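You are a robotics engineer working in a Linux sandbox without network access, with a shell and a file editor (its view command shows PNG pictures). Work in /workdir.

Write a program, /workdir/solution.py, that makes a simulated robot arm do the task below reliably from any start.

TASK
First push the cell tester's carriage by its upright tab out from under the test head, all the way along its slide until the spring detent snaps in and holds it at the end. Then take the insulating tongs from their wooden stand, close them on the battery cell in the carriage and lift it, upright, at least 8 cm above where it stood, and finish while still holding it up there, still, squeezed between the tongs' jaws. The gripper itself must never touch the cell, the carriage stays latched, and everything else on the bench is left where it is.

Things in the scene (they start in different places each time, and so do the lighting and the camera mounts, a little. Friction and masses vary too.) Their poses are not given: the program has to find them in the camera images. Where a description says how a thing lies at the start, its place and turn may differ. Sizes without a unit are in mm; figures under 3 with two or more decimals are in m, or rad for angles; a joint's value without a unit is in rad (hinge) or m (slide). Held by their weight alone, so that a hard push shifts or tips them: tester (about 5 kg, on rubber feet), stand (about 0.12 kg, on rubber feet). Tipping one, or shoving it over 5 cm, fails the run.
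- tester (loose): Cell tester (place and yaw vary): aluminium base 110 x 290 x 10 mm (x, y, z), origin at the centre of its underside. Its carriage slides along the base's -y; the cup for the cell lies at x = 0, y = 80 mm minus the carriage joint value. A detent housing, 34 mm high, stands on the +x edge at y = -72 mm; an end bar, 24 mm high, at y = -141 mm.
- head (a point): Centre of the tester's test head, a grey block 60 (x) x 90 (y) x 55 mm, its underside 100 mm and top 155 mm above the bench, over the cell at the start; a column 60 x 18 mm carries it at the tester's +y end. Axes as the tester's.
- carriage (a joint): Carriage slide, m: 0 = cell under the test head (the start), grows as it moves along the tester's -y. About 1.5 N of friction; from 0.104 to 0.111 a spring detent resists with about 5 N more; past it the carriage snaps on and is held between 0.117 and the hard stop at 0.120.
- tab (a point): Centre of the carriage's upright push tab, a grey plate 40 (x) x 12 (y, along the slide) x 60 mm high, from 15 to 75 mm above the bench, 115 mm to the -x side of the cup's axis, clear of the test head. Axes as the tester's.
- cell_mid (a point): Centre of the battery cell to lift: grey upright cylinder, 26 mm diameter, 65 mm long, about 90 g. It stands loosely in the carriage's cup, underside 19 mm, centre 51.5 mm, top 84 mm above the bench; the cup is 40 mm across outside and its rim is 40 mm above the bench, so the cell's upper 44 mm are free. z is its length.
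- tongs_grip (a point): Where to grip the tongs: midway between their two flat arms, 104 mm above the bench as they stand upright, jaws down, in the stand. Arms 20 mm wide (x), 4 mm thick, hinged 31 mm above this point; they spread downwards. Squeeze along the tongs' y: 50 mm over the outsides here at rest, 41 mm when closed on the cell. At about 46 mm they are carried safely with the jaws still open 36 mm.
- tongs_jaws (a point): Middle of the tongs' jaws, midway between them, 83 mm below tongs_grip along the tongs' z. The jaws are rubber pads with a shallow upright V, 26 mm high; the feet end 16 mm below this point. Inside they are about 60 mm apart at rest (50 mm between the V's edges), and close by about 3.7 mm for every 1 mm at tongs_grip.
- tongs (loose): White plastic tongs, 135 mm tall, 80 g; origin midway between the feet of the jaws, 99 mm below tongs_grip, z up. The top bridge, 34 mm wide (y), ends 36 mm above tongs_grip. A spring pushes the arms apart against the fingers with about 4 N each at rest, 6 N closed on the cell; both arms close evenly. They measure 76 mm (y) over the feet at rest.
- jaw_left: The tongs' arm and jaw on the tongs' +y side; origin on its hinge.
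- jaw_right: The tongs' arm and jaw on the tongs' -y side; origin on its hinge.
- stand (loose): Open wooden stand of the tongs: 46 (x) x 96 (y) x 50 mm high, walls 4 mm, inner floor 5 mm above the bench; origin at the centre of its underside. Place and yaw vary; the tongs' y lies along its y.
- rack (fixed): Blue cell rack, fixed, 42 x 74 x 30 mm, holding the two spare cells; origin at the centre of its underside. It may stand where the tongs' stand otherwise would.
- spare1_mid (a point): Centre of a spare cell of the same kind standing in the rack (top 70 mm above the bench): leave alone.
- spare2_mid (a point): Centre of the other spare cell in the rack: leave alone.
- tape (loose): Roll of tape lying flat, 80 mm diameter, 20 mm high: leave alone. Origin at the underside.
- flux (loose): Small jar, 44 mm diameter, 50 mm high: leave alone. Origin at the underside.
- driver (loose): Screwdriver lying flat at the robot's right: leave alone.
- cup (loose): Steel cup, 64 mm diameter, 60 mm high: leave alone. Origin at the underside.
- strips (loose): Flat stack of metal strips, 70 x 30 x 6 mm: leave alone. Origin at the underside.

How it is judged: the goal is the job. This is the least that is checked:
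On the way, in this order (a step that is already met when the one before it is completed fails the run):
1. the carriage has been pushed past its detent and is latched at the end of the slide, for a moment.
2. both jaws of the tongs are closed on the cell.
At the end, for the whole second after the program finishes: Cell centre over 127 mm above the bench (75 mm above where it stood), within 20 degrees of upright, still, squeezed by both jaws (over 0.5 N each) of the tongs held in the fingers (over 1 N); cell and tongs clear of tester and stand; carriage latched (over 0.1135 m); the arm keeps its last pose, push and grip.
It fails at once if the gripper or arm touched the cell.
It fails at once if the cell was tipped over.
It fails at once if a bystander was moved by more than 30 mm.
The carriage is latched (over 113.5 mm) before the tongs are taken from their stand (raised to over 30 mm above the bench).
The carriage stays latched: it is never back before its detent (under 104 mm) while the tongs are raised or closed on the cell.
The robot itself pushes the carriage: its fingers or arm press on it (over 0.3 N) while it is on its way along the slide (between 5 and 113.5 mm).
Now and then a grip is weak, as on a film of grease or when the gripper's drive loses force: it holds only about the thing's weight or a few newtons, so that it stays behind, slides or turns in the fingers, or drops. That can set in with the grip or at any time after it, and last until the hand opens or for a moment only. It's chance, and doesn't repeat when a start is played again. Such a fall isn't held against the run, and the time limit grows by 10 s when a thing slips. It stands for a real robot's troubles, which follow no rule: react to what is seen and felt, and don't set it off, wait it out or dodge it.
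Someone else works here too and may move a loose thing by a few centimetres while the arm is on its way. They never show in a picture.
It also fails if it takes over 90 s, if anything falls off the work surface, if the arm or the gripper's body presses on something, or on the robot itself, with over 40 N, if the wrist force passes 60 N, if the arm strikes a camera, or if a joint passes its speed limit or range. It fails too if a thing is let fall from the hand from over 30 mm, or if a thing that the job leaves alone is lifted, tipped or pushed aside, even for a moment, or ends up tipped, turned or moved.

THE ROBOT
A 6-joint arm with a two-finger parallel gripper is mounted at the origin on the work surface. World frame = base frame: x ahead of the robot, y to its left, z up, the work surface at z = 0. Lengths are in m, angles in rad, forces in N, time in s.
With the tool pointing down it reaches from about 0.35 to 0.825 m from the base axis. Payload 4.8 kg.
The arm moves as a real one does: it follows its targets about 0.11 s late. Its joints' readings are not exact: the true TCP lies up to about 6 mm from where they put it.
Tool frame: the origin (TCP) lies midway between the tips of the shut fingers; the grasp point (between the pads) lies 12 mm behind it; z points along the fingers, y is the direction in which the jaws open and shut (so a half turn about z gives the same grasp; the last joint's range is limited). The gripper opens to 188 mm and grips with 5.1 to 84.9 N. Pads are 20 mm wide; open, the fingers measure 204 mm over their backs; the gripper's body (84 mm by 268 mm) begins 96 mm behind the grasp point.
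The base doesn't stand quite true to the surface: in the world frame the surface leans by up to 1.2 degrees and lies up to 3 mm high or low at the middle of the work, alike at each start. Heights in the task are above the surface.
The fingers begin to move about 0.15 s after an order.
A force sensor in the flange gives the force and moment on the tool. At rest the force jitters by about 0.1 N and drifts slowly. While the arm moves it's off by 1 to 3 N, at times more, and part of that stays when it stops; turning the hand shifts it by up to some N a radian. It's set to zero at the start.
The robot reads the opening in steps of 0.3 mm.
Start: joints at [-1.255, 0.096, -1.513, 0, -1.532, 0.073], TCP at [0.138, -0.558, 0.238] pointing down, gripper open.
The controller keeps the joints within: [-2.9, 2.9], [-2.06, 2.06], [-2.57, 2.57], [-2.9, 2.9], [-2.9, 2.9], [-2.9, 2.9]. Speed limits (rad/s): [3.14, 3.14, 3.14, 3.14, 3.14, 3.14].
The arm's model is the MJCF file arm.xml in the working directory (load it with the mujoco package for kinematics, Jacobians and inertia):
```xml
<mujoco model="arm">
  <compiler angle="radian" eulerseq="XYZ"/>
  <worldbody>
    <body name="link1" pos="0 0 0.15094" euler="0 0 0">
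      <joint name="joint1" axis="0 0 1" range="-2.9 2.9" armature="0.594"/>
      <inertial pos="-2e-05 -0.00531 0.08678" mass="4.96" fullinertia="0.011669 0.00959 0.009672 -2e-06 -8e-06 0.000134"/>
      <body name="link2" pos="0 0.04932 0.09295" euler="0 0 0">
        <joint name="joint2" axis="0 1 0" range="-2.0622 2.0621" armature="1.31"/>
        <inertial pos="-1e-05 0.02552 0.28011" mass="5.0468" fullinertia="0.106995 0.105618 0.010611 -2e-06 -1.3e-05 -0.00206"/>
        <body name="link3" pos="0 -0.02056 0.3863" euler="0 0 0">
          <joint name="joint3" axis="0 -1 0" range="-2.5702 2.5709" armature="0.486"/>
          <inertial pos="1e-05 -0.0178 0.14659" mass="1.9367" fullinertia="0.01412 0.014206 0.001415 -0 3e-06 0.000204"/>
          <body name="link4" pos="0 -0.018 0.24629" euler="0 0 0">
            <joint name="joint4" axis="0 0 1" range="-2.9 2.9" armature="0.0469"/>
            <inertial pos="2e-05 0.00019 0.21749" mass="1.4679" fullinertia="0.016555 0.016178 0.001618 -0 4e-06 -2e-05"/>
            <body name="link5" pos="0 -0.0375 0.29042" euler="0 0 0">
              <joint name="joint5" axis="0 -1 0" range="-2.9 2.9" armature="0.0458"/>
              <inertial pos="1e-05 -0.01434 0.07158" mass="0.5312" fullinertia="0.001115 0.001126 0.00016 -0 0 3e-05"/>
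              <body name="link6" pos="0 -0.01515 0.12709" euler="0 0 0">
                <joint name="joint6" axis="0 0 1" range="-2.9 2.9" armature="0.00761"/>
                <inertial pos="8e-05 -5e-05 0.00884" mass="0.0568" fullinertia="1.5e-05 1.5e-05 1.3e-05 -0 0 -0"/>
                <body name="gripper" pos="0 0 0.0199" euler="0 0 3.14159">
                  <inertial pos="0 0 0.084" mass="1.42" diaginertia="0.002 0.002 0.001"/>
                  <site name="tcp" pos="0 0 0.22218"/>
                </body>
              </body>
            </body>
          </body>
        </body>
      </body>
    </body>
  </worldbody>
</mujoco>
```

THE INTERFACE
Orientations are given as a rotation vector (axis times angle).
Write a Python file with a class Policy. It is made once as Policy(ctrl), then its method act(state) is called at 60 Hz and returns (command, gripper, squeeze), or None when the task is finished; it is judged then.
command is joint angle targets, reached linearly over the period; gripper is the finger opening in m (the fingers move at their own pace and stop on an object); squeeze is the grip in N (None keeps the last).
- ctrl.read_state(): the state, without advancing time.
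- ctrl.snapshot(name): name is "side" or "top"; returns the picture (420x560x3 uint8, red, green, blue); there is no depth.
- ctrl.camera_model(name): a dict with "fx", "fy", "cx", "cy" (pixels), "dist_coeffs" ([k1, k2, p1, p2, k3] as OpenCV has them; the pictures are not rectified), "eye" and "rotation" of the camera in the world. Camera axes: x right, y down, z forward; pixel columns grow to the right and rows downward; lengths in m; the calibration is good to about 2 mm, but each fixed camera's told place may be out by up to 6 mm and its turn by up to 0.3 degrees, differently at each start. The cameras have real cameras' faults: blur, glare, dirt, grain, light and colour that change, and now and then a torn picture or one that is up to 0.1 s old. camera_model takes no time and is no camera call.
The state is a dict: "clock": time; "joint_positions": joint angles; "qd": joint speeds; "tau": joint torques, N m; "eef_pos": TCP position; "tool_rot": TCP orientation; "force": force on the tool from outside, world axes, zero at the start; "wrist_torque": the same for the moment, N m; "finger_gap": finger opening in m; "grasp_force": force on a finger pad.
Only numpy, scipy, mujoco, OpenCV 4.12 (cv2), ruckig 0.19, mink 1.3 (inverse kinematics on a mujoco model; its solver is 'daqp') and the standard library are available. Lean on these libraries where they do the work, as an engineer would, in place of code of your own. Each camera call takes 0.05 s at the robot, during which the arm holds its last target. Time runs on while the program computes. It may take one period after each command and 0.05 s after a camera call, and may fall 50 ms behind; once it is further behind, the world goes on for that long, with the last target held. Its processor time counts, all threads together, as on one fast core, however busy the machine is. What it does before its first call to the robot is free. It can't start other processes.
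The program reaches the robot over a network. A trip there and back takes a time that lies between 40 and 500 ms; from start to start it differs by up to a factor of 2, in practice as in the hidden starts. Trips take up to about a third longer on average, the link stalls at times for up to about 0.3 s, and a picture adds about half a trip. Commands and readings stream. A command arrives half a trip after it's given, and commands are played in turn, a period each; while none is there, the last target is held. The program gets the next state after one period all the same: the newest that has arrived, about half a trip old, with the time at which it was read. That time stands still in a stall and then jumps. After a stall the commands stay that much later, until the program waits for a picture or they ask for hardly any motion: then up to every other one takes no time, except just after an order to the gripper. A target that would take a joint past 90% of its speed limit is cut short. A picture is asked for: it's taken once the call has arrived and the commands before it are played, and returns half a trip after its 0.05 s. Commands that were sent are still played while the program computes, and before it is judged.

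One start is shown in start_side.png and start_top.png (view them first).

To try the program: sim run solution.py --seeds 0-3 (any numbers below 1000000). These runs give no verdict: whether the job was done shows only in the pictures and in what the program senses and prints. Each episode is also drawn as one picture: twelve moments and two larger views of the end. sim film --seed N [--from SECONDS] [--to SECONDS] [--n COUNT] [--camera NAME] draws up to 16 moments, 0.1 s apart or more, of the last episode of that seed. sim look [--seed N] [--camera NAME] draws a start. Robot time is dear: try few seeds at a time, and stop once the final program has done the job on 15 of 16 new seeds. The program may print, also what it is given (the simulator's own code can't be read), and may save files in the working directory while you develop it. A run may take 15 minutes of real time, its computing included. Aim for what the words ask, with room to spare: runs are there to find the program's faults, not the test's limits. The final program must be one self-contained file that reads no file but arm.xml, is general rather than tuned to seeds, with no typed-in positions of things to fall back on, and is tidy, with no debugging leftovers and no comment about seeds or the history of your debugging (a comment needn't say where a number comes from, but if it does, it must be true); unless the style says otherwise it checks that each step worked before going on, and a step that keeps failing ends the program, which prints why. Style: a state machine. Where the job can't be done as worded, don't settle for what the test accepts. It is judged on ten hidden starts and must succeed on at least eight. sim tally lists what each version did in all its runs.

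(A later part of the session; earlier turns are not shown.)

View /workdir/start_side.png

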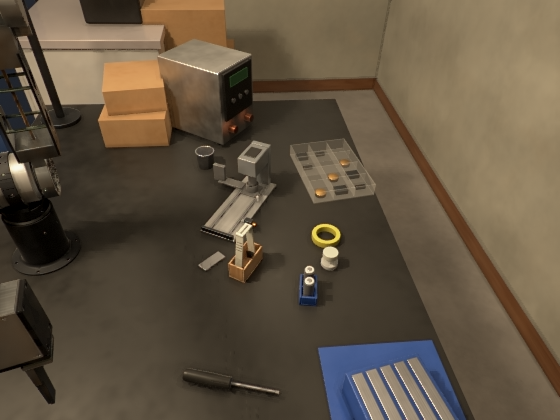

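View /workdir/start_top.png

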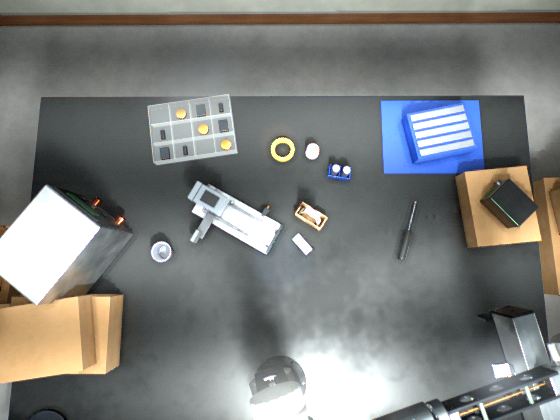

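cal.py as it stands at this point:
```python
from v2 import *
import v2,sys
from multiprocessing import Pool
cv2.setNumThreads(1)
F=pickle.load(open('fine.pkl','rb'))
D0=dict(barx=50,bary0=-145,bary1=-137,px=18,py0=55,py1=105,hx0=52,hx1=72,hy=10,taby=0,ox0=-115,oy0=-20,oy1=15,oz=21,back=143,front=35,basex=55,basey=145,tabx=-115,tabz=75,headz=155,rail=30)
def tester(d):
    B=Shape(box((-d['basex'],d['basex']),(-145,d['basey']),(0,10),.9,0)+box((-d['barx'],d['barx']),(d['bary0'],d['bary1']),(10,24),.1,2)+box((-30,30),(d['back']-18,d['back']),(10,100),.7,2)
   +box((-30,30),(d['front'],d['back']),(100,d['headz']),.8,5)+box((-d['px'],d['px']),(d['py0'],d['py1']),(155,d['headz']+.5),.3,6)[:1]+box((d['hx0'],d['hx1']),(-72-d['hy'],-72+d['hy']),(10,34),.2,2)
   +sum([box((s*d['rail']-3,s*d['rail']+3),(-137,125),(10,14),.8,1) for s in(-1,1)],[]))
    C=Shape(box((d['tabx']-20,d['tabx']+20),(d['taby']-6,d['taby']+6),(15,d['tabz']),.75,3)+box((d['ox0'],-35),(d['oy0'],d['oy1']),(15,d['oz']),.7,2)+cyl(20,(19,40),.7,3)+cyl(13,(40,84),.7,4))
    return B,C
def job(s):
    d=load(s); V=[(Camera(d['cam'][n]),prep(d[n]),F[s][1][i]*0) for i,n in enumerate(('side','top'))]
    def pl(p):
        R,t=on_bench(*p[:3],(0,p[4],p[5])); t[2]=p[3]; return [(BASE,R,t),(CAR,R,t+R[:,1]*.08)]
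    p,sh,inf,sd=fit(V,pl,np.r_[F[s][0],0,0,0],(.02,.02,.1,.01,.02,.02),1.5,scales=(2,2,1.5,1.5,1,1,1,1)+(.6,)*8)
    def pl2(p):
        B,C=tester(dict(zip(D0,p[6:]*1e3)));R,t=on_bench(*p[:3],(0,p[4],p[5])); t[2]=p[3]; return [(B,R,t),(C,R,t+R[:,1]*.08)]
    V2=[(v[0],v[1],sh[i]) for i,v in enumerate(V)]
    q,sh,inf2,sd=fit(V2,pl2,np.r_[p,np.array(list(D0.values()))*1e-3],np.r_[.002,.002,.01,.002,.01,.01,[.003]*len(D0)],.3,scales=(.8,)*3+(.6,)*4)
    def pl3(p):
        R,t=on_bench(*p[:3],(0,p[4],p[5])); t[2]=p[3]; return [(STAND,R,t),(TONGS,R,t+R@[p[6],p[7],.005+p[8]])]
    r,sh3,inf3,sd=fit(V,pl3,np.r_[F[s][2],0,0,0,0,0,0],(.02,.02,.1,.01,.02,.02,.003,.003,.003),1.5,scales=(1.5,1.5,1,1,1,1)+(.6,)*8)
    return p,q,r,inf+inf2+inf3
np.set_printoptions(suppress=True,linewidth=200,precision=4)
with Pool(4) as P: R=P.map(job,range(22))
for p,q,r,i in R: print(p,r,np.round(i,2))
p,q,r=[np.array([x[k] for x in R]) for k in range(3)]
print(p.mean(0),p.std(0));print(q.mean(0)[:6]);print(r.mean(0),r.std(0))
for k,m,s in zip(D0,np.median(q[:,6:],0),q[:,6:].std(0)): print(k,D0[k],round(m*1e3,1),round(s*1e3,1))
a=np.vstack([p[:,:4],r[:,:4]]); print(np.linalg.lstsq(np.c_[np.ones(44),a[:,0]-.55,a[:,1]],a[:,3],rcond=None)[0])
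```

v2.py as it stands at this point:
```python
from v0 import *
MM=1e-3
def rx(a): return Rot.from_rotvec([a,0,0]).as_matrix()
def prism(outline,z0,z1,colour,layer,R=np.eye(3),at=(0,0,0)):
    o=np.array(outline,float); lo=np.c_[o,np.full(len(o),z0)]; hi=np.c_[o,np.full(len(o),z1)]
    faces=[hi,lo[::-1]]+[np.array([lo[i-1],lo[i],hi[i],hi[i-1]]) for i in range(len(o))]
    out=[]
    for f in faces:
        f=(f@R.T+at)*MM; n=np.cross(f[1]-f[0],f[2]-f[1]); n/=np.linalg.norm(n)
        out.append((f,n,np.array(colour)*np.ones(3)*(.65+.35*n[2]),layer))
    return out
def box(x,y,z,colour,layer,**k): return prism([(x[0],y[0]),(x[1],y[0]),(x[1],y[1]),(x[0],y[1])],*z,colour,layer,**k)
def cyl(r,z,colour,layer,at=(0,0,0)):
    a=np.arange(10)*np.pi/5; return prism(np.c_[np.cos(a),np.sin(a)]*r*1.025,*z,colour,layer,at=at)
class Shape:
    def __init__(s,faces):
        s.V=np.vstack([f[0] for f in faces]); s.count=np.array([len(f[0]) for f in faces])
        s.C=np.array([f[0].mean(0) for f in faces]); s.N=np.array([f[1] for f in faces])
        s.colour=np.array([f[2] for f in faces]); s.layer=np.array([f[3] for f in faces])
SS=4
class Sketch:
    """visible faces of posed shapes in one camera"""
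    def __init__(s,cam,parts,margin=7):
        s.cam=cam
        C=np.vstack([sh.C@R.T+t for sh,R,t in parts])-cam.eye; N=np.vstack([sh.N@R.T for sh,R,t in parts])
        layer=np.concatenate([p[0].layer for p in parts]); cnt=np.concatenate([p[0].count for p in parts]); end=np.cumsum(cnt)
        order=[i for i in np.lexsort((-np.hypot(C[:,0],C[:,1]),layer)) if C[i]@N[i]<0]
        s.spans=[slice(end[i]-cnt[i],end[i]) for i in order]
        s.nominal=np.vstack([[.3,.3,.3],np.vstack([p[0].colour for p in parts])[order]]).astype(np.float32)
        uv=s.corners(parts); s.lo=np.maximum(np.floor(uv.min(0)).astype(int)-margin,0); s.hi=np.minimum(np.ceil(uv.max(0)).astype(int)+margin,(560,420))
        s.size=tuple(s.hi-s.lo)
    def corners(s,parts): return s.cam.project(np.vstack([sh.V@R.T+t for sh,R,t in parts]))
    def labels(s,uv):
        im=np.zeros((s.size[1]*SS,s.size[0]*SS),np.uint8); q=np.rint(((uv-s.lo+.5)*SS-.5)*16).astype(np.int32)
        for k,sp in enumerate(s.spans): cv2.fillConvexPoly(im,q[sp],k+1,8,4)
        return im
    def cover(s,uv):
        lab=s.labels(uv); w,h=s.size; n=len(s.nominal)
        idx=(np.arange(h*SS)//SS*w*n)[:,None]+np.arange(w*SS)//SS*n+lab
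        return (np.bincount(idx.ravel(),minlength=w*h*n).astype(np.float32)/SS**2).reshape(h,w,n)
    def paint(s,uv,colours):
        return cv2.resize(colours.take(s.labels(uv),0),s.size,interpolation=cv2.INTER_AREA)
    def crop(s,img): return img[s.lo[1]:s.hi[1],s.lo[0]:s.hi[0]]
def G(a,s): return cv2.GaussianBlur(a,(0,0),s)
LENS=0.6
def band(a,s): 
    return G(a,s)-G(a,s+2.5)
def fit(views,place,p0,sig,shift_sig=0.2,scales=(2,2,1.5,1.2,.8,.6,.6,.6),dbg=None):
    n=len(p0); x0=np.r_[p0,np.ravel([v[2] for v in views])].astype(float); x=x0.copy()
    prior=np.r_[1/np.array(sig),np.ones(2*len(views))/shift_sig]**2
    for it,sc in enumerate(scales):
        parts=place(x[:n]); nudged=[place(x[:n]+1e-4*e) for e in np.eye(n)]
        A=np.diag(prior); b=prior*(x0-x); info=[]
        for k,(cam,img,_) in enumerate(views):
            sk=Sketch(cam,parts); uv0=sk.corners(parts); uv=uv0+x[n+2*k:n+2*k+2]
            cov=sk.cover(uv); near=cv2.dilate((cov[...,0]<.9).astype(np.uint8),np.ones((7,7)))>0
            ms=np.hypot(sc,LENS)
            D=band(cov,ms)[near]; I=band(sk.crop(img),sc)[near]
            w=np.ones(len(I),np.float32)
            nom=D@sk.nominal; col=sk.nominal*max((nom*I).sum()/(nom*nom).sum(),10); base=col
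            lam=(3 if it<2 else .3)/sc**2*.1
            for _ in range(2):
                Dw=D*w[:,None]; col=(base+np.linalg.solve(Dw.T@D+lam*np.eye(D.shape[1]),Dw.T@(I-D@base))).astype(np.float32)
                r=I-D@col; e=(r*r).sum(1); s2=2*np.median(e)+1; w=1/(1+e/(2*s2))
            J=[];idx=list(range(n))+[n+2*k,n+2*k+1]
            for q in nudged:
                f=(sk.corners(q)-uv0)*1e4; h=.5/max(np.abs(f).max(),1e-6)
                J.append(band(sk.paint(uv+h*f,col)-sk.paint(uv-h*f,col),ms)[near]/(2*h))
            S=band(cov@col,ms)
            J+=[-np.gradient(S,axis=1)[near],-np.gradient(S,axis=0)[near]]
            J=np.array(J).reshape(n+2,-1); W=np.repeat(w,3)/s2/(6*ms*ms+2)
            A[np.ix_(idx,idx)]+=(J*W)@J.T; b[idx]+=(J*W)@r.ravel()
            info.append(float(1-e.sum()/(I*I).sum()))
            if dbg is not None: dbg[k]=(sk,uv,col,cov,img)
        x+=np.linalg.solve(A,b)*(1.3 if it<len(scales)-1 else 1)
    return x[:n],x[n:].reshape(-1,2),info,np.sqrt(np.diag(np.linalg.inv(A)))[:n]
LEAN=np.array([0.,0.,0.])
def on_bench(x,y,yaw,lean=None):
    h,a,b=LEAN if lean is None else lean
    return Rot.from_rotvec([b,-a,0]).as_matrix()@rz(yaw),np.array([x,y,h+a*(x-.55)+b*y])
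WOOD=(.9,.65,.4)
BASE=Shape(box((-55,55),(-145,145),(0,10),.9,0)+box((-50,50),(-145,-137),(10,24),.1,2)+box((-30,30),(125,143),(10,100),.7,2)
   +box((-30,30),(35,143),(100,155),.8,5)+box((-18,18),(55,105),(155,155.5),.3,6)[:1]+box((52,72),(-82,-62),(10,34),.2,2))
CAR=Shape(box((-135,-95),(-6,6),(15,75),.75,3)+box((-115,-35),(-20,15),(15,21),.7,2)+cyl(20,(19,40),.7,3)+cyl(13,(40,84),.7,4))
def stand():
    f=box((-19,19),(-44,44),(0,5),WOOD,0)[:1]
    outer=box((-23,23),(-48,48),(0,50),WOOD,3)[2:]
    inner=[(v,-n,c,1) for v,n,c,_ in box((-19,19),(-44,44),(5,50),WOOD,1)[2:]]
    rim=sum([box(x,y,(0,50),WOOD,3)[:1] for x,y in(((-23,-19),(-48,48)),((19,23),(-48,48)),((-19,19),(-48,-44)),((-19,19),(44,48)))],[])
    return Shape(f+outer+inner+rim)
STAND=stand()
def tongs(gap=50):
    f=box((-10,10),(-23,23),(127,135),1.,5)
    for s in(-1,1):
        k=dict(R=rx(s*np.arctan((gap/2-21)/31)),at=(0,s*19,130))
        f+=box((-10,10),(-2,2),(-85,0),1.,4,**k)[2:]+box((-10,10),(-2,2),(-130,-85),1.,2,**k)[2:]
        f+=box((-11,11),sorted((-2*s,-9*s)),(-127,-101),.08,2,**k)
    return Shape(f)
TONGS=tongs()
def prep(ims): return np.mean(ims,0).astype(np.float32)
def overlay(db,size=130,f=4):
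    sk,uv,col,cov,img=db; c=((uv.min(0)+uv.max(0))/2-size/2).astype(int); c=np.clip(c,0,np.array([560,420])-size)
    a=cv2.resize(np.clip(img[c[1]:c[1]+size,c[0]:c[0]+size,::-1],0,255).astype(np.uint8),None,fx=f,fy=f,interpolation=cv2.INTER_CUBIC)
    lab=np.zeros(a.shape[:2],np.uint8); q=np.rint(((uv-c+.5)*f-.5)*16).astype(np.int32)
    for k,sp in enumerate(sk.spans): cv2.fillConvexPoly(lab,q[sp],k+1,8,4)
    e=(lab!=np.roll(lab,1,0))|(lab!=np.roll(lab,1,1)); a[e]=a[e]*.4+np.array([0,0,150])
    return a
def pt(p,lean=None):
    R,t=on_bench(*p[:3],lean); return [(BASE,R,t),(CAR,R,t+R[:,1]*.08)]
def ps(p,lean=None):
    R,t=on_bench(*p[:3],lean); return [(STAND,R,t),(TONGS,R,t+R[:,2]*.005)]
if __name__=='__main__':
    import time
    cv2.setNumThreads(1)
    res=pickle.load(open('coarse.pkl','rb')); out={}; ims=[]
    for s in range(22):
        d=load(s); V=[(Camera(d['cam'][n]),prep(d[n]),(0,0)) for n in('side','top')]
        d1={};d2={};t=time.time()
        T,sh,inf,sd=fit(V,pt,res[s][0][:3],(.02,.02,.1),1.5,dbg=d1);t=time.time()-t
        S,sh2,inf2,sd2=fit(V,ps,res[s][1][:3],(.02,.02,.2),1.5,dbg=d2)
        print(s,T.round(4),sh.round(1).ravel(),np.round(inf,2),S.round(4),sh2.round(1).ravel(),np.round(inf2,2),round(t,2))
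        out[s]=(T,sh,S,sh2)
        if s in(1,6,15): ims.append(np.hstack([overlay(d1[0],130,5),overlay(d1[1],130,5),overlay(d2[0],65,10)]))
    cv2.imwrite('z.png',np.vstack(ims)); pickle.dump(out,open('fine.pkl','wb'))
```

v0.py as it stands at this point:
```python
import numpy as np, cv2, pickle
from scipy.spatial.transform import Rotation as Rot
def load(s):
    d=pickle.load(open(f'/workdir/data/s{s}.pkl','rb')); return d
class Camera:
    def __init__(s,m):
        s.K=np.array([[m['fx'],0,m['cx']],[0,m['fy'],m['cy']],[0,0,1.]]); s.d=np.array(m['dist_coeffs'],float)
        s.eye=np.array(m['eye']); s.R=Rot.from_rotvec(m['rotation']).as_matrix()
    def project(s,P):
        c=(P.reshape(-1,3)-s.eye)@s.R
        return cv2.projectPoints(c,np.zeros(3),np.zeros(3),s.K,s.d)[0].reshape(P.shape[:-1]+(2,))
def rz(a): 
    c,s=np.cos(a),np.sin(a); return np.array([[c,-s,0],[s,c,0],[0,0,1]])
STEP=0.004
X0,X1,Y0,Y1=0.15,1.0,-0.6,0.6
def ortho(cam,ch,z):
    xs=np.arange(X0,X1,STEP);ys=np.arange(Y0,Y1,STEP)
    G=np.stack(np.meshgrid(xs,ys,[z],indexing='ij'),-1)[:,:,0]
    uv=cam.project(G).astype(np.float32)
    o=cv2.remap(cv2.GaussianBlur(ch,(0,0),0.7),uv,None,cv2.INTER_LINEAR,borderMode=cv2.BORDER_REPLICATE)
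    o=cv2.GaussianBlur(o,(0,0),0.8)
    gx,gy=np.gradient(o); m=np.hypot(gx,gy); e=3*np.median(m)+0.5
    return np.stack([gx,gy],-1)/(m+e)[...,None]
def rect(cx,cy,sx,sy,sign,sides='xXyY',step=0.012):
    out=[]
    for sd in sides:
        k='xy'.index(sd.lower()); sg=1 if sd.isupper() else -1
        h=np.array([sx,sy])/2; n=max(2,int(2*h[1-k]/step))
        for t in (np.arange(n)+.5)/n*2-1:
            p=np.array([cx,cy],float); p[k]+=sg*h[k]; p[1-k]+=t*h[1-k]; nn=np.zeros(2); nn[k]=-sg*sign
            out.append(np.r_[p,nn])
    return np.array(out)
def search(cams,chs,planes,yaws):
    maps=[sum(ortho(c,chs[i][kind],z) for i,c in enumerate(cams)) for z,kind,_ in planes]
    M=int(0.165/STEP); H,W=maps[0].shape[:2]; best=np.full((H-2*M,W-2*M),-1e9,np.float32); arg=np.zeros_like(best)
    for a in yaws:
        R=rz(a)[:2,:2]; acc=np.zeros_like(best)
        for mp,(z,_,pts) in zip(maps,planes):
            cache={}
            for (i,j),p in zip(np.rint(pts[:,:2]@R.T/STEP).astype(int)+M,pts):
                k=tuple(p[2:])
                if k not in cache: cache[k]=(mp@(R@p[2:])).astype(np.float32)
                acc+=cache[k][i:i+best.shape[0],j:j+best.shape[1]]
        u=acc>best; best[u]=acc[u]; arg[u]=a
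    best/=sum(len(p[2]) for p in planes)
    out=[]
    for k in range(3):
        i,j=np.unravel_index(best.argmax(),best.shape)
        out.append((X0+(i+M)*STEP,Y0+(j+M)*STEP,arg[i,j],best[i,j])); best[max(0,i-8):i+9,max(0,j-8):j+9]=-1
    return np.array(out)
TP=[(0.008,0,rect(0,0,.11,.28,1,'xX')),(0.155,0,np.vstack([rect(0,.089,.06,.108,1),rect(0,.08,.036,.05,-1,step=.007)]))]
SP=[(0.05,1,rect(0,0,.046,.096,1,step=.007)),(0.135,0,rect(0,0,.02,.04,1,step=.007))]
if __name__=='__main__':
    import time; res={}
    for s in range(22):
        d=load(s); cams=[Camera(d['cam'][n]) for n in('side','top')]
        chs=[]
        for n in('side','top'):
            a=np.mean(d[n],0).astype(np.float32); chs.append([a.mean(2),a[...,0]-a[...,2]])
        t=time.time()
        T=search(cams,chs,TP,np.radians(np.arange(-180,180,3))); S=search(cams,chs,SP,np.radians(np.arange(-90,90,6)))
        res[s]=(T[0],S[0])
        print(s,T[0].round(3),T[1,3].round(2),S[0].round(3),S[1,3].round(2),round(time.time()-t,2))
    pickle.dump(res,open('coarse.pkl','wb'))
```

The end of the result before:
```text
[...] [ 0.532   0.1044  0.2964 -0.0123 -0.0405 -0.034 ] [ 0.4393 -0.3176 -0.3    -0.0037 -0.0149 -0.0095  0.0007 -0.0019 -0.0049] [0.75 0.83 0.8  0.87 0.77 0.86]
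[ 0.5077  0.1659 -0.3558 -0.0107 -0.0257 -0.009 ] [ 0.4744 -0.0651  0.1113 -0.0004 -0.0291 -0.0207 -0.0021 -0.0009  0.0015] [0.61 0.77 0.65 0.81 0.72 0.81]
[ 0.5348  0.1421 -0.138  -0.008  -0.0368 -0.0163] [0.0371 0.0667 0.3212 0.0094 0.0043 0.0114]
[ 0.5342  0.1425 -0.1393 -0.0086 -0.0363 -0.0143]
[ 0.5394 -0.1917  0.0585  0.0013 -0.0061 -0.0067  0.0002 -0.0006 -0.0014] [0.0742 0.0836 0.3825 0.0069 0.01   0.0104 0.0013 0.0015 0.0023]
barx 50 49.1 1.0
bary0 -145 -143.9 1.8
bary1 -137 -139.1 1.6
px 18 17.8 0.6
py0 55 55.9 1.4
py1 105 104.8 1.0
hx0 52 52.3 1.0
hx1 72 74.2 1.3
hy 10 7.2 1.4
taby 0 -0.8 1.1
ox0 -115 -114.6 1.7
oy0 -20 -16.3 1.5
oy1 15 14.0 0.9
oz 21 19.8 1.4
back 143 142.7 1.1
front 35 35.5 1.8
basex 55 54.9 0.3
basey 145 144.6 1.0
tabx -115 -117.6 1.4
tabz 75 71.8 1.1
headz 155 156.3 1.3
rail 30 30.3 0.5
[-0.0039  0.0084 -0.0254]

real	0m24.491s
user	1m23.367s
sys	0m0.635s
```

```bash
cd /workdir; cat > cal2.py <<'E'
from v2 import *
cv2.setNumThreads(1)
F=pickle.load(open('fine.pkl','rb'))
ims=[]
for s in (7,12,20):
    d=load(s); V=[(Camera(d['cam'][n]),prep(d[n]),(0,0)) for i,n in enumerate(('side','top'))]
    def pl(p):
        R,t=on_bench(*p[:3],(0,p[4],p[5])); t[2]=p[3]; return [(BASE,R,t),(CAR,R,t+R[:,1]*.08)]
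    db={}
    p,sh,inf,sd=fit(V,pl,np.r_[F[s][0],0,0,0],(.02,.02,.1,.01,.02,.02),1.5,scales=(2,2,1.5,1.5,1,1,1,1)+(.6,)*8,dbg=db)
    print(p,sh,sd)
    ims.append(np.vstack([overlay(db[0],112,6),overlay(db[1],112,6)]))
cv2.imwrite('z.png',np.hstack(ims))
E
python cal2.py
```

View /workdir/z.png

```text
[ 0.56500612  0.28138954  0.07691156 -0.01300561 -0.03482391 -0.02773736] [[-0.40807528 -2.78021131]
 [ 0.25007535 -1.36867818]] [0.00030814 0.00047052 0.00102469 0.00075913 0.00121046 0.00153857]
[ 0.574359    0.16109641 -0.09572918 -0.00697881 -0.03874174 -0.01034754] [[-2.3066792  -0.74689421]
 [ 0.48160483 -1.07427323]] [0.00028231 0.00051203 0.00099522 0.00068417 0.0011279  0.00151973]
[ 0.53146539  0.10529903  0.2966163  -0.01313122 -0.04107402 -0.03377852] [[ 3.32948404 -1.22870637]
 [ 2.59130299 -3.14528133]] [0.00036396 0.0006406  0.00092964 0.00081853 0.00114141 0.00144395]
```

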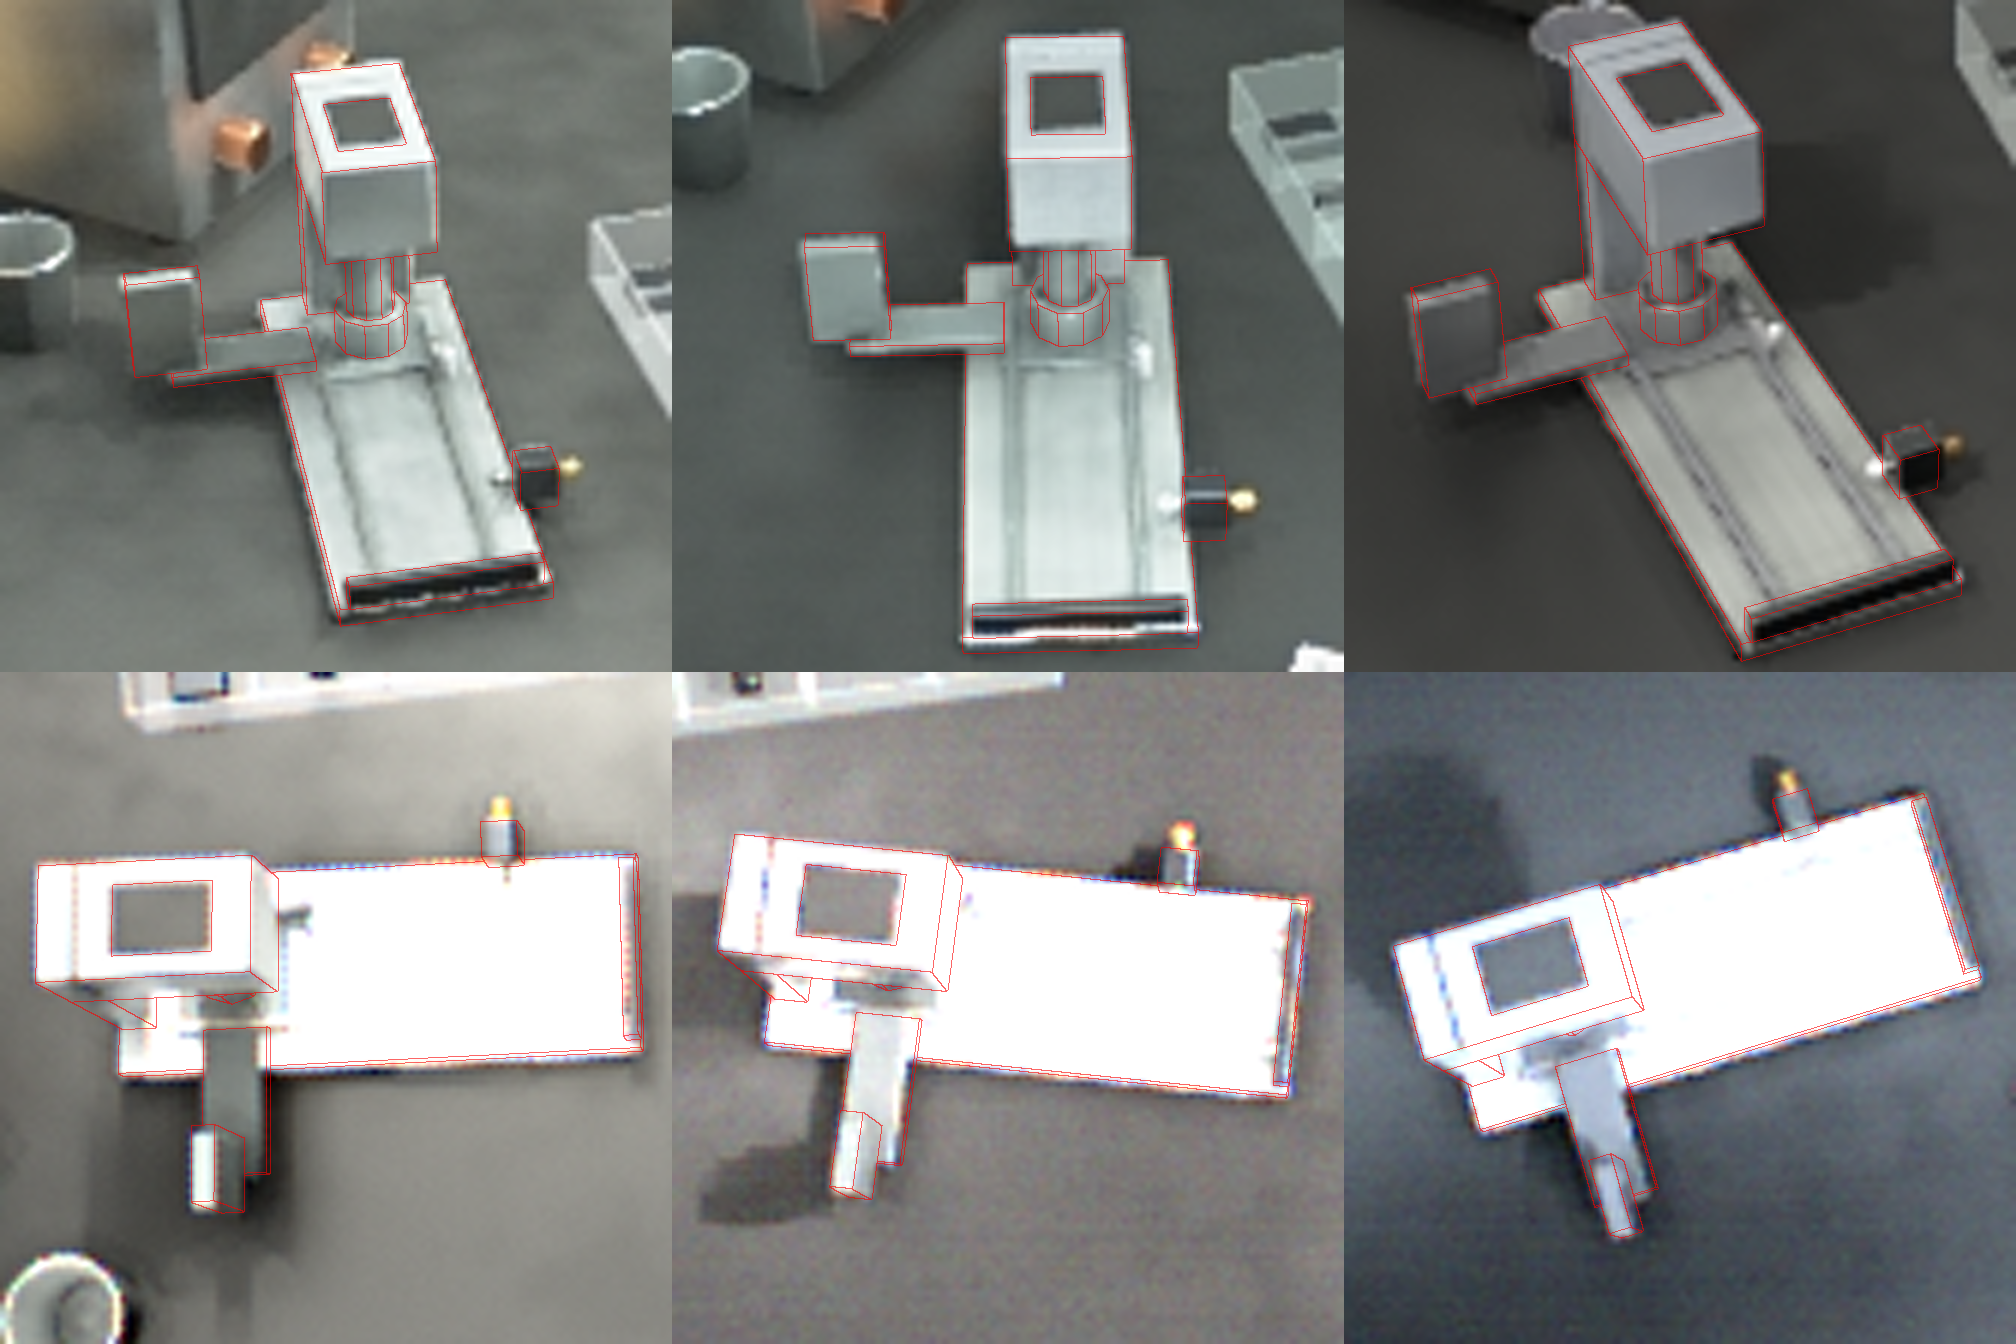

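```bash
cd /workdir; python - <<'E'
t=open('cal.py').read()
t=t.replace("D0=dict(","D0=dict(hx=3,colx=3,pc=3,cupx=0,cupy=0,railc=0,barc=0,")
t=t.replace("box((-30,30),(d['back']-18","box((d['colx']-30,d['colx']+30),(d['back']-18").replace("box((-30,30),(d['front']","box((d['hx']-30,d['hx']+30),(d['front']").replace("(-d['px'],d['px'])","(d['pc']-d['px'],d['pc']+d['px'])")
t=t.replace("cyl(20,(19,40),.7,3)+cyl(13,(40,84),.7,4)","cyl(20,(19,40),.7,3,at=(d['cupx'],d['cupy'],0))+cyl(13,(40,84),.7,4,at=(d['cupx'],d['cupy'],0))")
t=t.replace("(s*d['rail']-3,s*d['rail']+3)","(d['railc']+s*d['rail']-3,d['railc']+s*d['rail']+3)").replace("(-d['barx'],d['barx'])","(d['barc']-d['barx'],d['barc']+d['barx'])")
t=t.replace("np.r_[p,np.array(list(D0.values()))*1e-3],np.r_[.002,.002,.01,.002,.01,.01,[.003]*len(D0)],.3,scales=(.8,)*3+(.6,)*4)","np.r_[p[:4],-.015,p[5],np.array(list(D0.values()))*1e-3],np.r_[.005,.005,.01,.005,.02,.02,[.003 if k not in('tabx','tabz','headz','basex','basey') else .0001 for k in D0]],1.,scales=(1,1,.8,.8)+(.6,)*8)")
t=t.replace("t+R@[p[6],p[7],.005+p[8]]","t+R@[p[6]*.01,p[7]*.01,.005+p[8]]")
open('cal.py','w').write(t)
E
export OMP_NUM_THREADS=1 OPENBLAS_NUM_THREADS=1; time python cal.py | tail -34
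```

```text
[ 0.5077  0.1659 -0.3558 -0.0107 -0.0257 -0.009 ] [ 0.4753 -0.0667  0.1117 -0.0069 -0.0109 -0.0222 -0.0003  0.      0.0011] [0.61 0.77 0.64 0.81 0.69 0.78]
[ 0.5348  0.1421 -0.138  -0.008  -0.0368 -0.0163] [0.0371 0.0667 0.3212 0.0094 0.0043 0.0114]
[ 0.5335  0.1415 -0.1381 -0.0077 -0.0101 -0.0159]
[ 0.54   -0.1922  0.0581  0.0012 -0.0071 -0.0057  0.     -0.0001 -0.0017] [0.0739 0.083  0.3826 0.0075 0.013  0.0101 0.0005 0.0002 0.0028]
hx 3 4.9 1.2
colx 3 5.0 2.0
pc 3 5.5 1.7
cupx 0 -0.1 3.3
cupy 0 -2.6 2.8
railc 0 0.8 0.9
barc 0 0.3 1.6
barx 50 49.5 0.9
bary0 -145 -143.6 3.2
bary1 -137 -138.4 1.8
px 18 17.7 0.5
py0 55 56.3 1.6
py1 105 105.7 1.3
hx0 52 52.9 0.9
hx1 72 74.5 1.4
hy 10 7.6 1.8
taby 0 -0.1 1.0
ox0 -115 -114.0 1.4
oy0 -20 -15.1 1.8
oy1 15 14.8 1.0
oz 21 20.8 1.4
back 143 143.6 1.1
front 35 36.3 2.0
basex 55 55.0 0.1
basey 145 145.0 0.0
tabx -115 -115.0 0.0
tabz 75 75.0 0.0
headz 155 155.0 0.0
rail 30 30.4 0.6
[-0.004   0.0039 -0.0252]

real	0m40.153s
user	2m16.662s
sys	0m1.184s
```

```bash
cd /workdir; python - <<'E'
t=open('v2.py').read()
a=t.index("BASE=Shape");b=t.index("def stand")
t=t[:a]+'''BASE=Shape(box((-55,55),(-145,145),(0,10),.9,0)+box((-50,50),(-144,-138),(10,24),.1,2)+box((-25,35),(125,143),(10,100),.7,2)
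   +box((-25,35),(35,143),(100,155),.8,5)+box((-13,23),(55,105),(155,155.5),.3,6)[:1]+box((53,75),(-80,-64),(10,34),.2,2)
   +box((-33,-27),(-138,125),(10,14),.7,1)[:1]+box((27,33),(-138,125),(10,14),.7,1)[:1])
CAR=Shape(box((-135,-95),(-6,6),(15,75),.75,3)+box((-115,-35),(-15,15),(15,21),.7,2)+box((-35,35),(-32,32),(14,19),.7,1.5)+cyl(20,(19,40),.7,3)+cyl(13,(40,84),.7,4))
'''+t[b:]
t=t.replace("LEAN=np.array([0.,0.,0.])","LEAN=np.array([-.003,-.008,-.016])")
open('v2.py','w').write(t)
E
cat > cal3.py <<'E'
from v2 import *
from multiprocessing import Pool
cv2.setNumThreads(1)
F=pickle.load(open('fine.pkl','rb'))
D0=dict(bw=10,by=23,bz0=127,bz1=135,hy=19,gy=25,aw=10,pw=11,pt=9,pz=-101,sx=23,sy=48,sz=50)
def tg(d):
    f=box((-d['bw'],d['bw']),(-d['by'],d['by']),(d['bz0'],d['bz1']),1.,5)
    for s in(-1,1):
        k=dict(R=rx(s*np.arctan((d['gy']-2-d['hy'])/31)),at=(0,s*d['hy'],130)); w=d['aw']
        f+=box((-w,w),(-2,2),(-85,0),1.,4,**k)[2:]+box((-w,w),(-2,2),(-130,-85),1.,2,**k)[2:]
        f+=box((-d['pw'],d['pw']),sorted((-2*s,-d['pt']*s)),(-127,d['pz']),.08,2,**k)
    return Shape(f)
def job(s):
    d=load(s); V=[(Camera(d['cam'][n]),prep(d[n]),F[s][1][i]*0) for i,n in enumerate(('side','top'))]
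    def pl(p):
        R,t=on_bench(*p[:3],(0,p[4],p[5])); t[2]=p[3]; return [(BASE,R,t),(CAR,R,t+R[:,1]*.08)]
    p,sh,inf,sd=fit(V,pl,np.r_[F[s][0],-.003,-.008,-.016],(.02,.02,.1,.01,.02,.02),1.5,scales=(2,2,1.5,1.5,1,1,1,1)+(.6,)*8)
    def pl3(p):
        R,t=on_bench(*p[:3],(0,p[4],p[5])); t[2]=p[3]; return [(STAND,R,t),(TONGS,R,t+R@[0,0,.005])]
    r,sh3,inf3,sd=fit(V,pl3,np.r_[F[s][2],0,-.008,-.016],(.02,.02,.1,.01,.02,.02),1.5,scales=(1.5,1.5,1,1,1,1)+(.6,)*8)
    def pl4(p):
        R,t=on_bench(*r[:3],(0,r[4],r[5])); t[2]=r[3]; return [(STAND,R,t),(tg(dict(zip(D0,p*1e3))),R,t+R@[0,0,.005])]
    q,_,i4,_=fit([(v[0],v[1],sh3[i]) for i,v in enumerate(V)],pl4,np.array(list(D0.values()))*1e-3,[.003]*len(D0),.3,scales=(.6,)*6)
    return p,q,r,inf+inf3+i4
np.set_printoptions(suppress=True,linewidth=200,precision=4)
with Pool(4) as P: R=P.map(job,range(22))
for p,q,r,i in R: print(p,r,np.round(i,2))
p,q,r=[np.array([x[k] for x in R]) for k in range(3)]
print(p.mean(0),p.std(0));print(r.mean(0),r.std(0))
for k,m,s in zip(D0,np.median(q,0),q.std(0)): print(k,D0[k],round(m*1e3,1),round(s*1e3,1))
E
export OMP_NUM_THREADS=1 OPENBLAS_NUM_THREADS=1; time python cal3.py
```

```text
[ 0.5381  0.2022 -0.5182 -0.0004 -0.0086 -0.0169] [ 0.5004 -0.1179  0.6228 -0.0081 -0.0183 -0.0166] [0.79 0.8  0.77 0.87 0.79 0.88]
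[ 0.5199  0.2283  0.6588 -0.0243 -0.0058 -0.0145] [ 0.5285 -0.1531  0.4774 -0.0124 -0.0003  0.0154] [0.63 0.82 0.77 0.83 0.78 0.85]
[ 0.5097  0.1391 -0.5153 -0.0055 -0.003  -0.0161] [ 0.5304 -0.1573  0.1884  0.0027 -0.0184 -0.0149] [0.78 0.81 0.7  0.86 0.72 0.87]
[ 0.6067  0.0592  0.2535 -0.0188 -0.0152 -0.0305] [ 0.5979 -0.2349 -0.4196 -0.0003  0.0001 -0.0108] [0.74 0.83 0.87 0.83 0.89 0.84]
[ 0.5613  0.0937 -0.4495 -0.0084 -0.0072 -0.025 ] [ 0.4065 -0.128   0.1201 -0.0065  0.0068  0.0092] [0.7  0.89 0.62 0.61 0.63 0.61]
[ 0.5427  0.2221  0.1175 -0.0094 -0.0083 -0.0148] [ 0.5117 -0.2883  0.5331  0.0037  0.011  -0.0254] [0.77 0.7  0.69 0.8  0.71 0.85]
[ 0.4887  0.0575 -0.1918  0.0019 -0.0076 -0.0261] [ 0.6791 -0.2052  0.0412  0.0073  0.0306  0.0253] [0.77 0.84 0.83 0.82 0.85 0.81]
[ 0.5685  0.2827  0.0731 -0.008  -0.0039 -0.0219] [ 0.4658 -0.1085 -0.1257  0.0076 -0.0333 -0.0155] [0.82 0.82 0.84 0.86 0.86 0.87]
[ 0.6101  0.0746  0.1115 -0.0218 -0.0061 -0.0155] [ 0.5512 -0.2685 -0.3038 -0.0001  0.006  -0.0091] [0.86 0.91 0.87 0.85 0.89 0.86]
[ 0.5392  0.1656 -0.022   0.0052 -0.0145 -0.0045] [ 0.6197 -0.3164 -0.3314 -0.0013 -0.0021 -0.0005] [0.79 0.6  0.85 0.68 0.86 0.69]
[ 0.5592  0.1813 -0.4283 -0.0053 -0.0106 -0.0215] [ 0.679  -0.0877  0.7684 -0.0017  0.024   0.0252] [0.77 0.86 0.85 0.83 0.83 0.87]
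[ 0.4485  0.2031 -0.14    0.0038 -0.0082 -0.0138] [ 0.5405 -0.0878 -0.0043 -0.005  -0.0245 -0.0047] [0.74 0.62 0.87 0.82 0.88 0.85]
[ 0.5738  0.1656 -0.0956 -0.0132 -0.0066 -0.0189] [ 0.6302 -0.1557 -0.5216 -0.0139 -0.0101 -0.0174] [0.82 0.82 0.91 0.54 0.91 0.7 ]
[ 0.5265  0.177  -0.1511  0.0028 -0.0113 -0.0153] [ 0.5337 -0.0988 -0.0818 -0.0046 -0.0072  0.    ] [0.74 0.75 0.44 0.86 0.45 0.87]
[ 0.5207  0.2164  0.2217 -0.0208 -0.0146 -0.0261] [ 0.4928 -0.2803 -0.2674  0.003  -0.0037 -0.0132] [0.76 0.8  0.87 0.84 0.88 0.86]
[ 0.5268  0.1016 -0.482  -0.0167 -0.0114 -0.0168] [ 0.4319 -0.1047  0.728  -0.0107 -0.0237  0.0041] [0.59 0.83 0.86 0.62 0.88 0.68]
[ 0.5617  0.0881 -0.0342 -0.0115 -0.005  -0.0249] [ 0.5813 -0.1975 -0.1282  0.0032 -0.0094  0.0124] [0.76 0.88 0.8  0.75 0.86 0.76]
[ 0.5021  0.0234 -0.5701 -0.0045 -0.0088 -0.0226] [ 0.6331 -0.2097 -0.1774 -0.0038 -0.0083 -0.0068] [0.78 0.84 0.83 0.84 0.86 0.85]
[ 0.5456  0.1006 -0.4609 -0.0037 -0.009  -0.037 ] [ 0.5065 -0.2757 -0.1865  0.0033 -0.0238 -0.0013] [0.74 0.69 0.86 0.68 0.88 0.7 ]
[ 0.5106  0.0545 -0.3531 -0.012  -0.0048 -0.0306] [ 0.5415 -0.3174  0.5553 -0.0032 -0.005   0.0081] [0.84 0.86 0.88 0.64 0.91 0.65]
[ 0.5321  0.1042  0.298  -0.0132 -0.0115 -0.0243] [ 0.4371 -0.3143 -0.3053 -0.0167 -0.019   0.0263] [0.81 0.88 0.75 0.85 0.78 0.85]
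[ 0.5101  0.1736 -0.3532 -0.0075 -0.0023 -0.0149] [ 0.4757 -0.0677  0.1115 -0.0017 -0.0114 -0.0259] [0.63 0.81 0.7  0.78 0.72 0.84]
[ 0.5365  0.1416 -0.1378 -0.0087 -0.0084 -0.0206] [0.0361 0.068  0.3218 0.0083 0.0036 0.0071]
[ 0.5397 -0.1898  0.0588 -0.0027 -0.0064 -0.0016] [0.0747 0.0832 0.3836 0.0065 0.0153 0.0155]
bw 10 10.7 0.5
by 23 23.0 1.0
bz0 127 126.6 1.8
bz1 135 133.4 1.2
hy 19 19.5 1.5
gy 25 25.5 1.1
aw 10 10.2 0.5
pw 11 12.9 1.5
pt 9 8.9 1.9
pz -101 -102.1 2.1
sx 23 23.0 0.0
sy 48 48.0 0.0
sz 50 50.0 0.0

real	0m12.044s
user	0m36.714s
sys	0m0.355s
```

```bash
cd /workdir; python - <<'E'
v0=open('v0.py').read().split("if __name__")[0]
v2=open('v2.py').read().split("if __name__")[0].replace("from v0 import *","").replace("-.003,-.008,-.016","-.003,-.008,-.018")
open('exp1.py','w').write(v0+v2+'''
import mujoco, mink, ruckig, hashlib
DT=1/60
def down(yaw): return on_bench(0,0,yaw)[0]@np.diag([-1.,1,-1])
class Policy:
    def __init__(s,ctrl):
        s.c=ctrl; s.m=mujoco.MjModel.from_xml_path('arm.xml'); s.cfg=mink.Configuration(s.m)
        s.task=mink.FrameTask('tcp','site',1.,1.); s.g=s.run(); s.log=[]; s.pics=[]; s.gap=.1; s.sq=10; s.tag=''
        s.cams={n:Camera(ctrl.camera_model(n)) for n in('side','top')}
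    def act(s,st):
        s.st=st
        try: next(s.g)
        except StopIteration:
            pickle.dump(dict(log=s.log,pics=s.pics,cam={n:s.c.camera_model(n) for n in s.cams},T=s.T,S=s.S),open('/workdir/data/e.pkl','wb')); return None
        s.log.append(dict(st,tag=s.tag,cmd=s.pose.copy(),gap=s.gap,q=s.cfg.q))
        return s.cfg.q,s.gap,s.sq
    def ik(s,p):
        s.task.set_target(mink.SE3.from_rotation_and_translation(mink.SO3.from_matrix(down(p[3])),p[:3]))
        for _ in range(2): s.cfg.integrate_inplace(mink.solve_ik(s.cfg,[s.task],1.,'daqp',1e-6),1.)
        s.pose=np.array(p)
    def move(s,p,yaw,v=.3,a=.8):
        i=ruckig.InputParameter(4); i.current_position=s.pose; i.target_position=np.r_[p,yaw]
        i.max_velocity=[v]*3+[1.5]; i.max_acceleration=[a]*3+[4]; i.max_jerk=[a*8]*3+[30]; i.synchronization=ruckig.Synchronization.Phase
        tr=ruckig.Trajectory(4); ruckig.Ruckig(4).calculate(i,tr)
        for t in np.arange(DT,tr.duration+DT,DT):
            s.ik(np.array(tr.at_time(min(t,tr.duration))[0])); yield
    def wait(s,t):
        for _ in range(int(t*60)): yield
    def ramp(s,g,v):
        for x in np.linspace(s.gap,g,int(abs(g-s.gap)/v*60)+2): s.gap=x; yield
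    def snap(s):
        d={n:s.c.snapshot(n) for n in s.cams}; s.pics.append(dict(d,tag=s.tag,st=s.c.read_state())); return d
    def run(s):
        s.cfg.update(s.st['joint_positions']); R=Rot.from_rotvec(s.st['tool_rot']).as_matrix()
        s.pose=np.r_[s.st['eef_pos'],np.arctan2(-R[0,1],R[1,1])]; print(s.pose)
        d=s.snap(); cams=list(s.cams.values()); ims=[d[n].astype(np.float32) for n in s.cams]
        chs=[[a.mean(2),a[...,0]-a[...,2]] for a in ims]
        T=search(cams,chs,TP,np.radians(np.arange(-180,180,3)))[0,:3]; S=search(cams,chs,SP,np.radians(np.arange(-90,90,6)))[0,:3]
        V=[(c,a,(0,0)) for c,a in zip(cams,ims)]
        T,sh,_,_=fit(V,pt,T,(.02,.02,.1),2.,scales=(2,2,1.5,1.5,1,1,.6,.6,.6,.6)); V=[(c,a,h) for c,a,h in zip(cams,ims,sh)]
        S,sh,_,_=fit(V,ps,S,(.02,.02,.2),.7); s.T=T; s.S=S; print(T,S,sh)
        R,t=on_bench(*T); W=lambda *p: t+R@np.array(p); yaw=T[2]
        s.tag='go'; s.gap=.11
        yield from s.move(np.array([.45,-.3,.25]),yaw); yield from s.move(W(-.115,.06,.25),yaw); yield from s.move(W(-.115,.06,.12),yaw); yield from s.wait(.5); s.snap()
        s.tag='down'; yield from s.move(W(-.115,.06,.056),yaw,.06); yield from s.wait(.5)
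        s.tag='push'; yield from s.move(W(-.115,.086-.088-.055,.056),yaw,.05,.3); yield from s.wait(.5); s.snap()
        s.tag='close'; s.sq=12; yield from s.ramp(.015,.05); yield from s.wait(1); s.snap()
        g=s.st['finger_gap']; y=(R.T@(s.st['eef_pos']-t))[1]+g/2-.006; print('tab y',y,g)
        s.tag='open'; s.gap=.11; yield from s.wait(.6)
        yield from s.move(W(-.115,y,.10),yaw); y2=yaw+np.pi/2; yield from s.move(W(-.13,y,.10),y2); s.tag='down2'; yield from s.move(W(-.13,y,.056),y2,.06); yield from s.wait(.5)
        s.tag='closex'; s.sq=5.1; yield from s.ramp(.03,.08); yield from s.wait(1); s.snap()
        g=s.st['finger_gap']; x=(R.T@(s.st['eef_pos']-t))[0]+g/2-.02; print('tab x',x,g)
        s.tag='open'; s.gap=.11; yield from s.wait(.6)
        yield from s.move(W(x,y,.1),y2); s.gap=0; yield from s.wait(1.2); yield from s.move(W(x,y,.085),y2); yield from s.wait(.6)
        s.tag='touchz'; f0=s.st['force'][2]; z=.085
        while s.st['force'][2]-f0<4 and z>.062:
            z-=.003*DT; s.ik(np.r_[W(x,y,z),y2]); yield
        yield from s.wait(.5); print('z',z,R.T@(s.st['eef_pos']-t),s.st['force']-f0)
        off=R@[x+.115,y+.04,0]; s.tag='totongs'
        yield from s.move(W(x,y,.2),y2); s.gap=.085
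        R2,t2=on_bench(*S); U=lambda *p: t2+off+R2@np.array(p)
        yield from s.move(U(0,0,.2),S[2]); yield from s.wait(.5); s.snap()
        s.tag='down3'; yield from s.move(U(0,0,.092),S[2],.1); yield from s.wait(.5); s.snap()
        s.tag='grip'; s.sq=25; yield from s.ramp(.056,.08); yield from s.ramp(.046,.01); yield from s.wait(1); s.snap()
        s.tag='lift'; yield from s.move(U(0,0,.23),S[2],.15); yield from s.wait(.7); s.snap()
        s.tag='carry'; yield from s.move(W(x+.115,y,.23),0); yield from s.move(W(x+.115,y,.185),0);yield from s.wait(.7); s.snap()
        s.tag='down4'; yield from s.move(W(x+.115,y,.137),0,.04); yield from s.wait(.7); s.snap()
        s.tag='squeeze'; yield from s.ramp(.03,.01); yield from s.wait(.7); s.snap()
        s.tag='lift2'; yield from s.move(W(x+.115,y,.237),0,.08); yield from s.wait(1); s.snap()
''')
E
time sim run exp1.py --seeds 12; ls -t pics | head -3
```

```text
seed 12: stopped at 7.69 s: the force at the wrist passed 60 N (7.69 s, 0.59 s of it while the program computed)
  peaks (forces smoothed over 0.04 s; joint_speed as a share of its limit): {'wrist_N': 61.47, 'joint_speed': 0.68}
  printed:
    [ 0.13746427 -0.55702016  0.23456867  1.80955396]
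    [ 0.57760418  0.15699204 -0.09534751] [ 0.63618216 -0.16059134 -0.518763  ] [[-3.58882759 -1.0705999 ]
     [ 0.00519548  0.78032786]]
seed 12 drawn, picture: /workdir/pics/film_23_12.png
1 run
film_23_12.png
look_49.png
look_48.png

real	0m20.760s
user	0m0.031s
sys	0m0.016s
```

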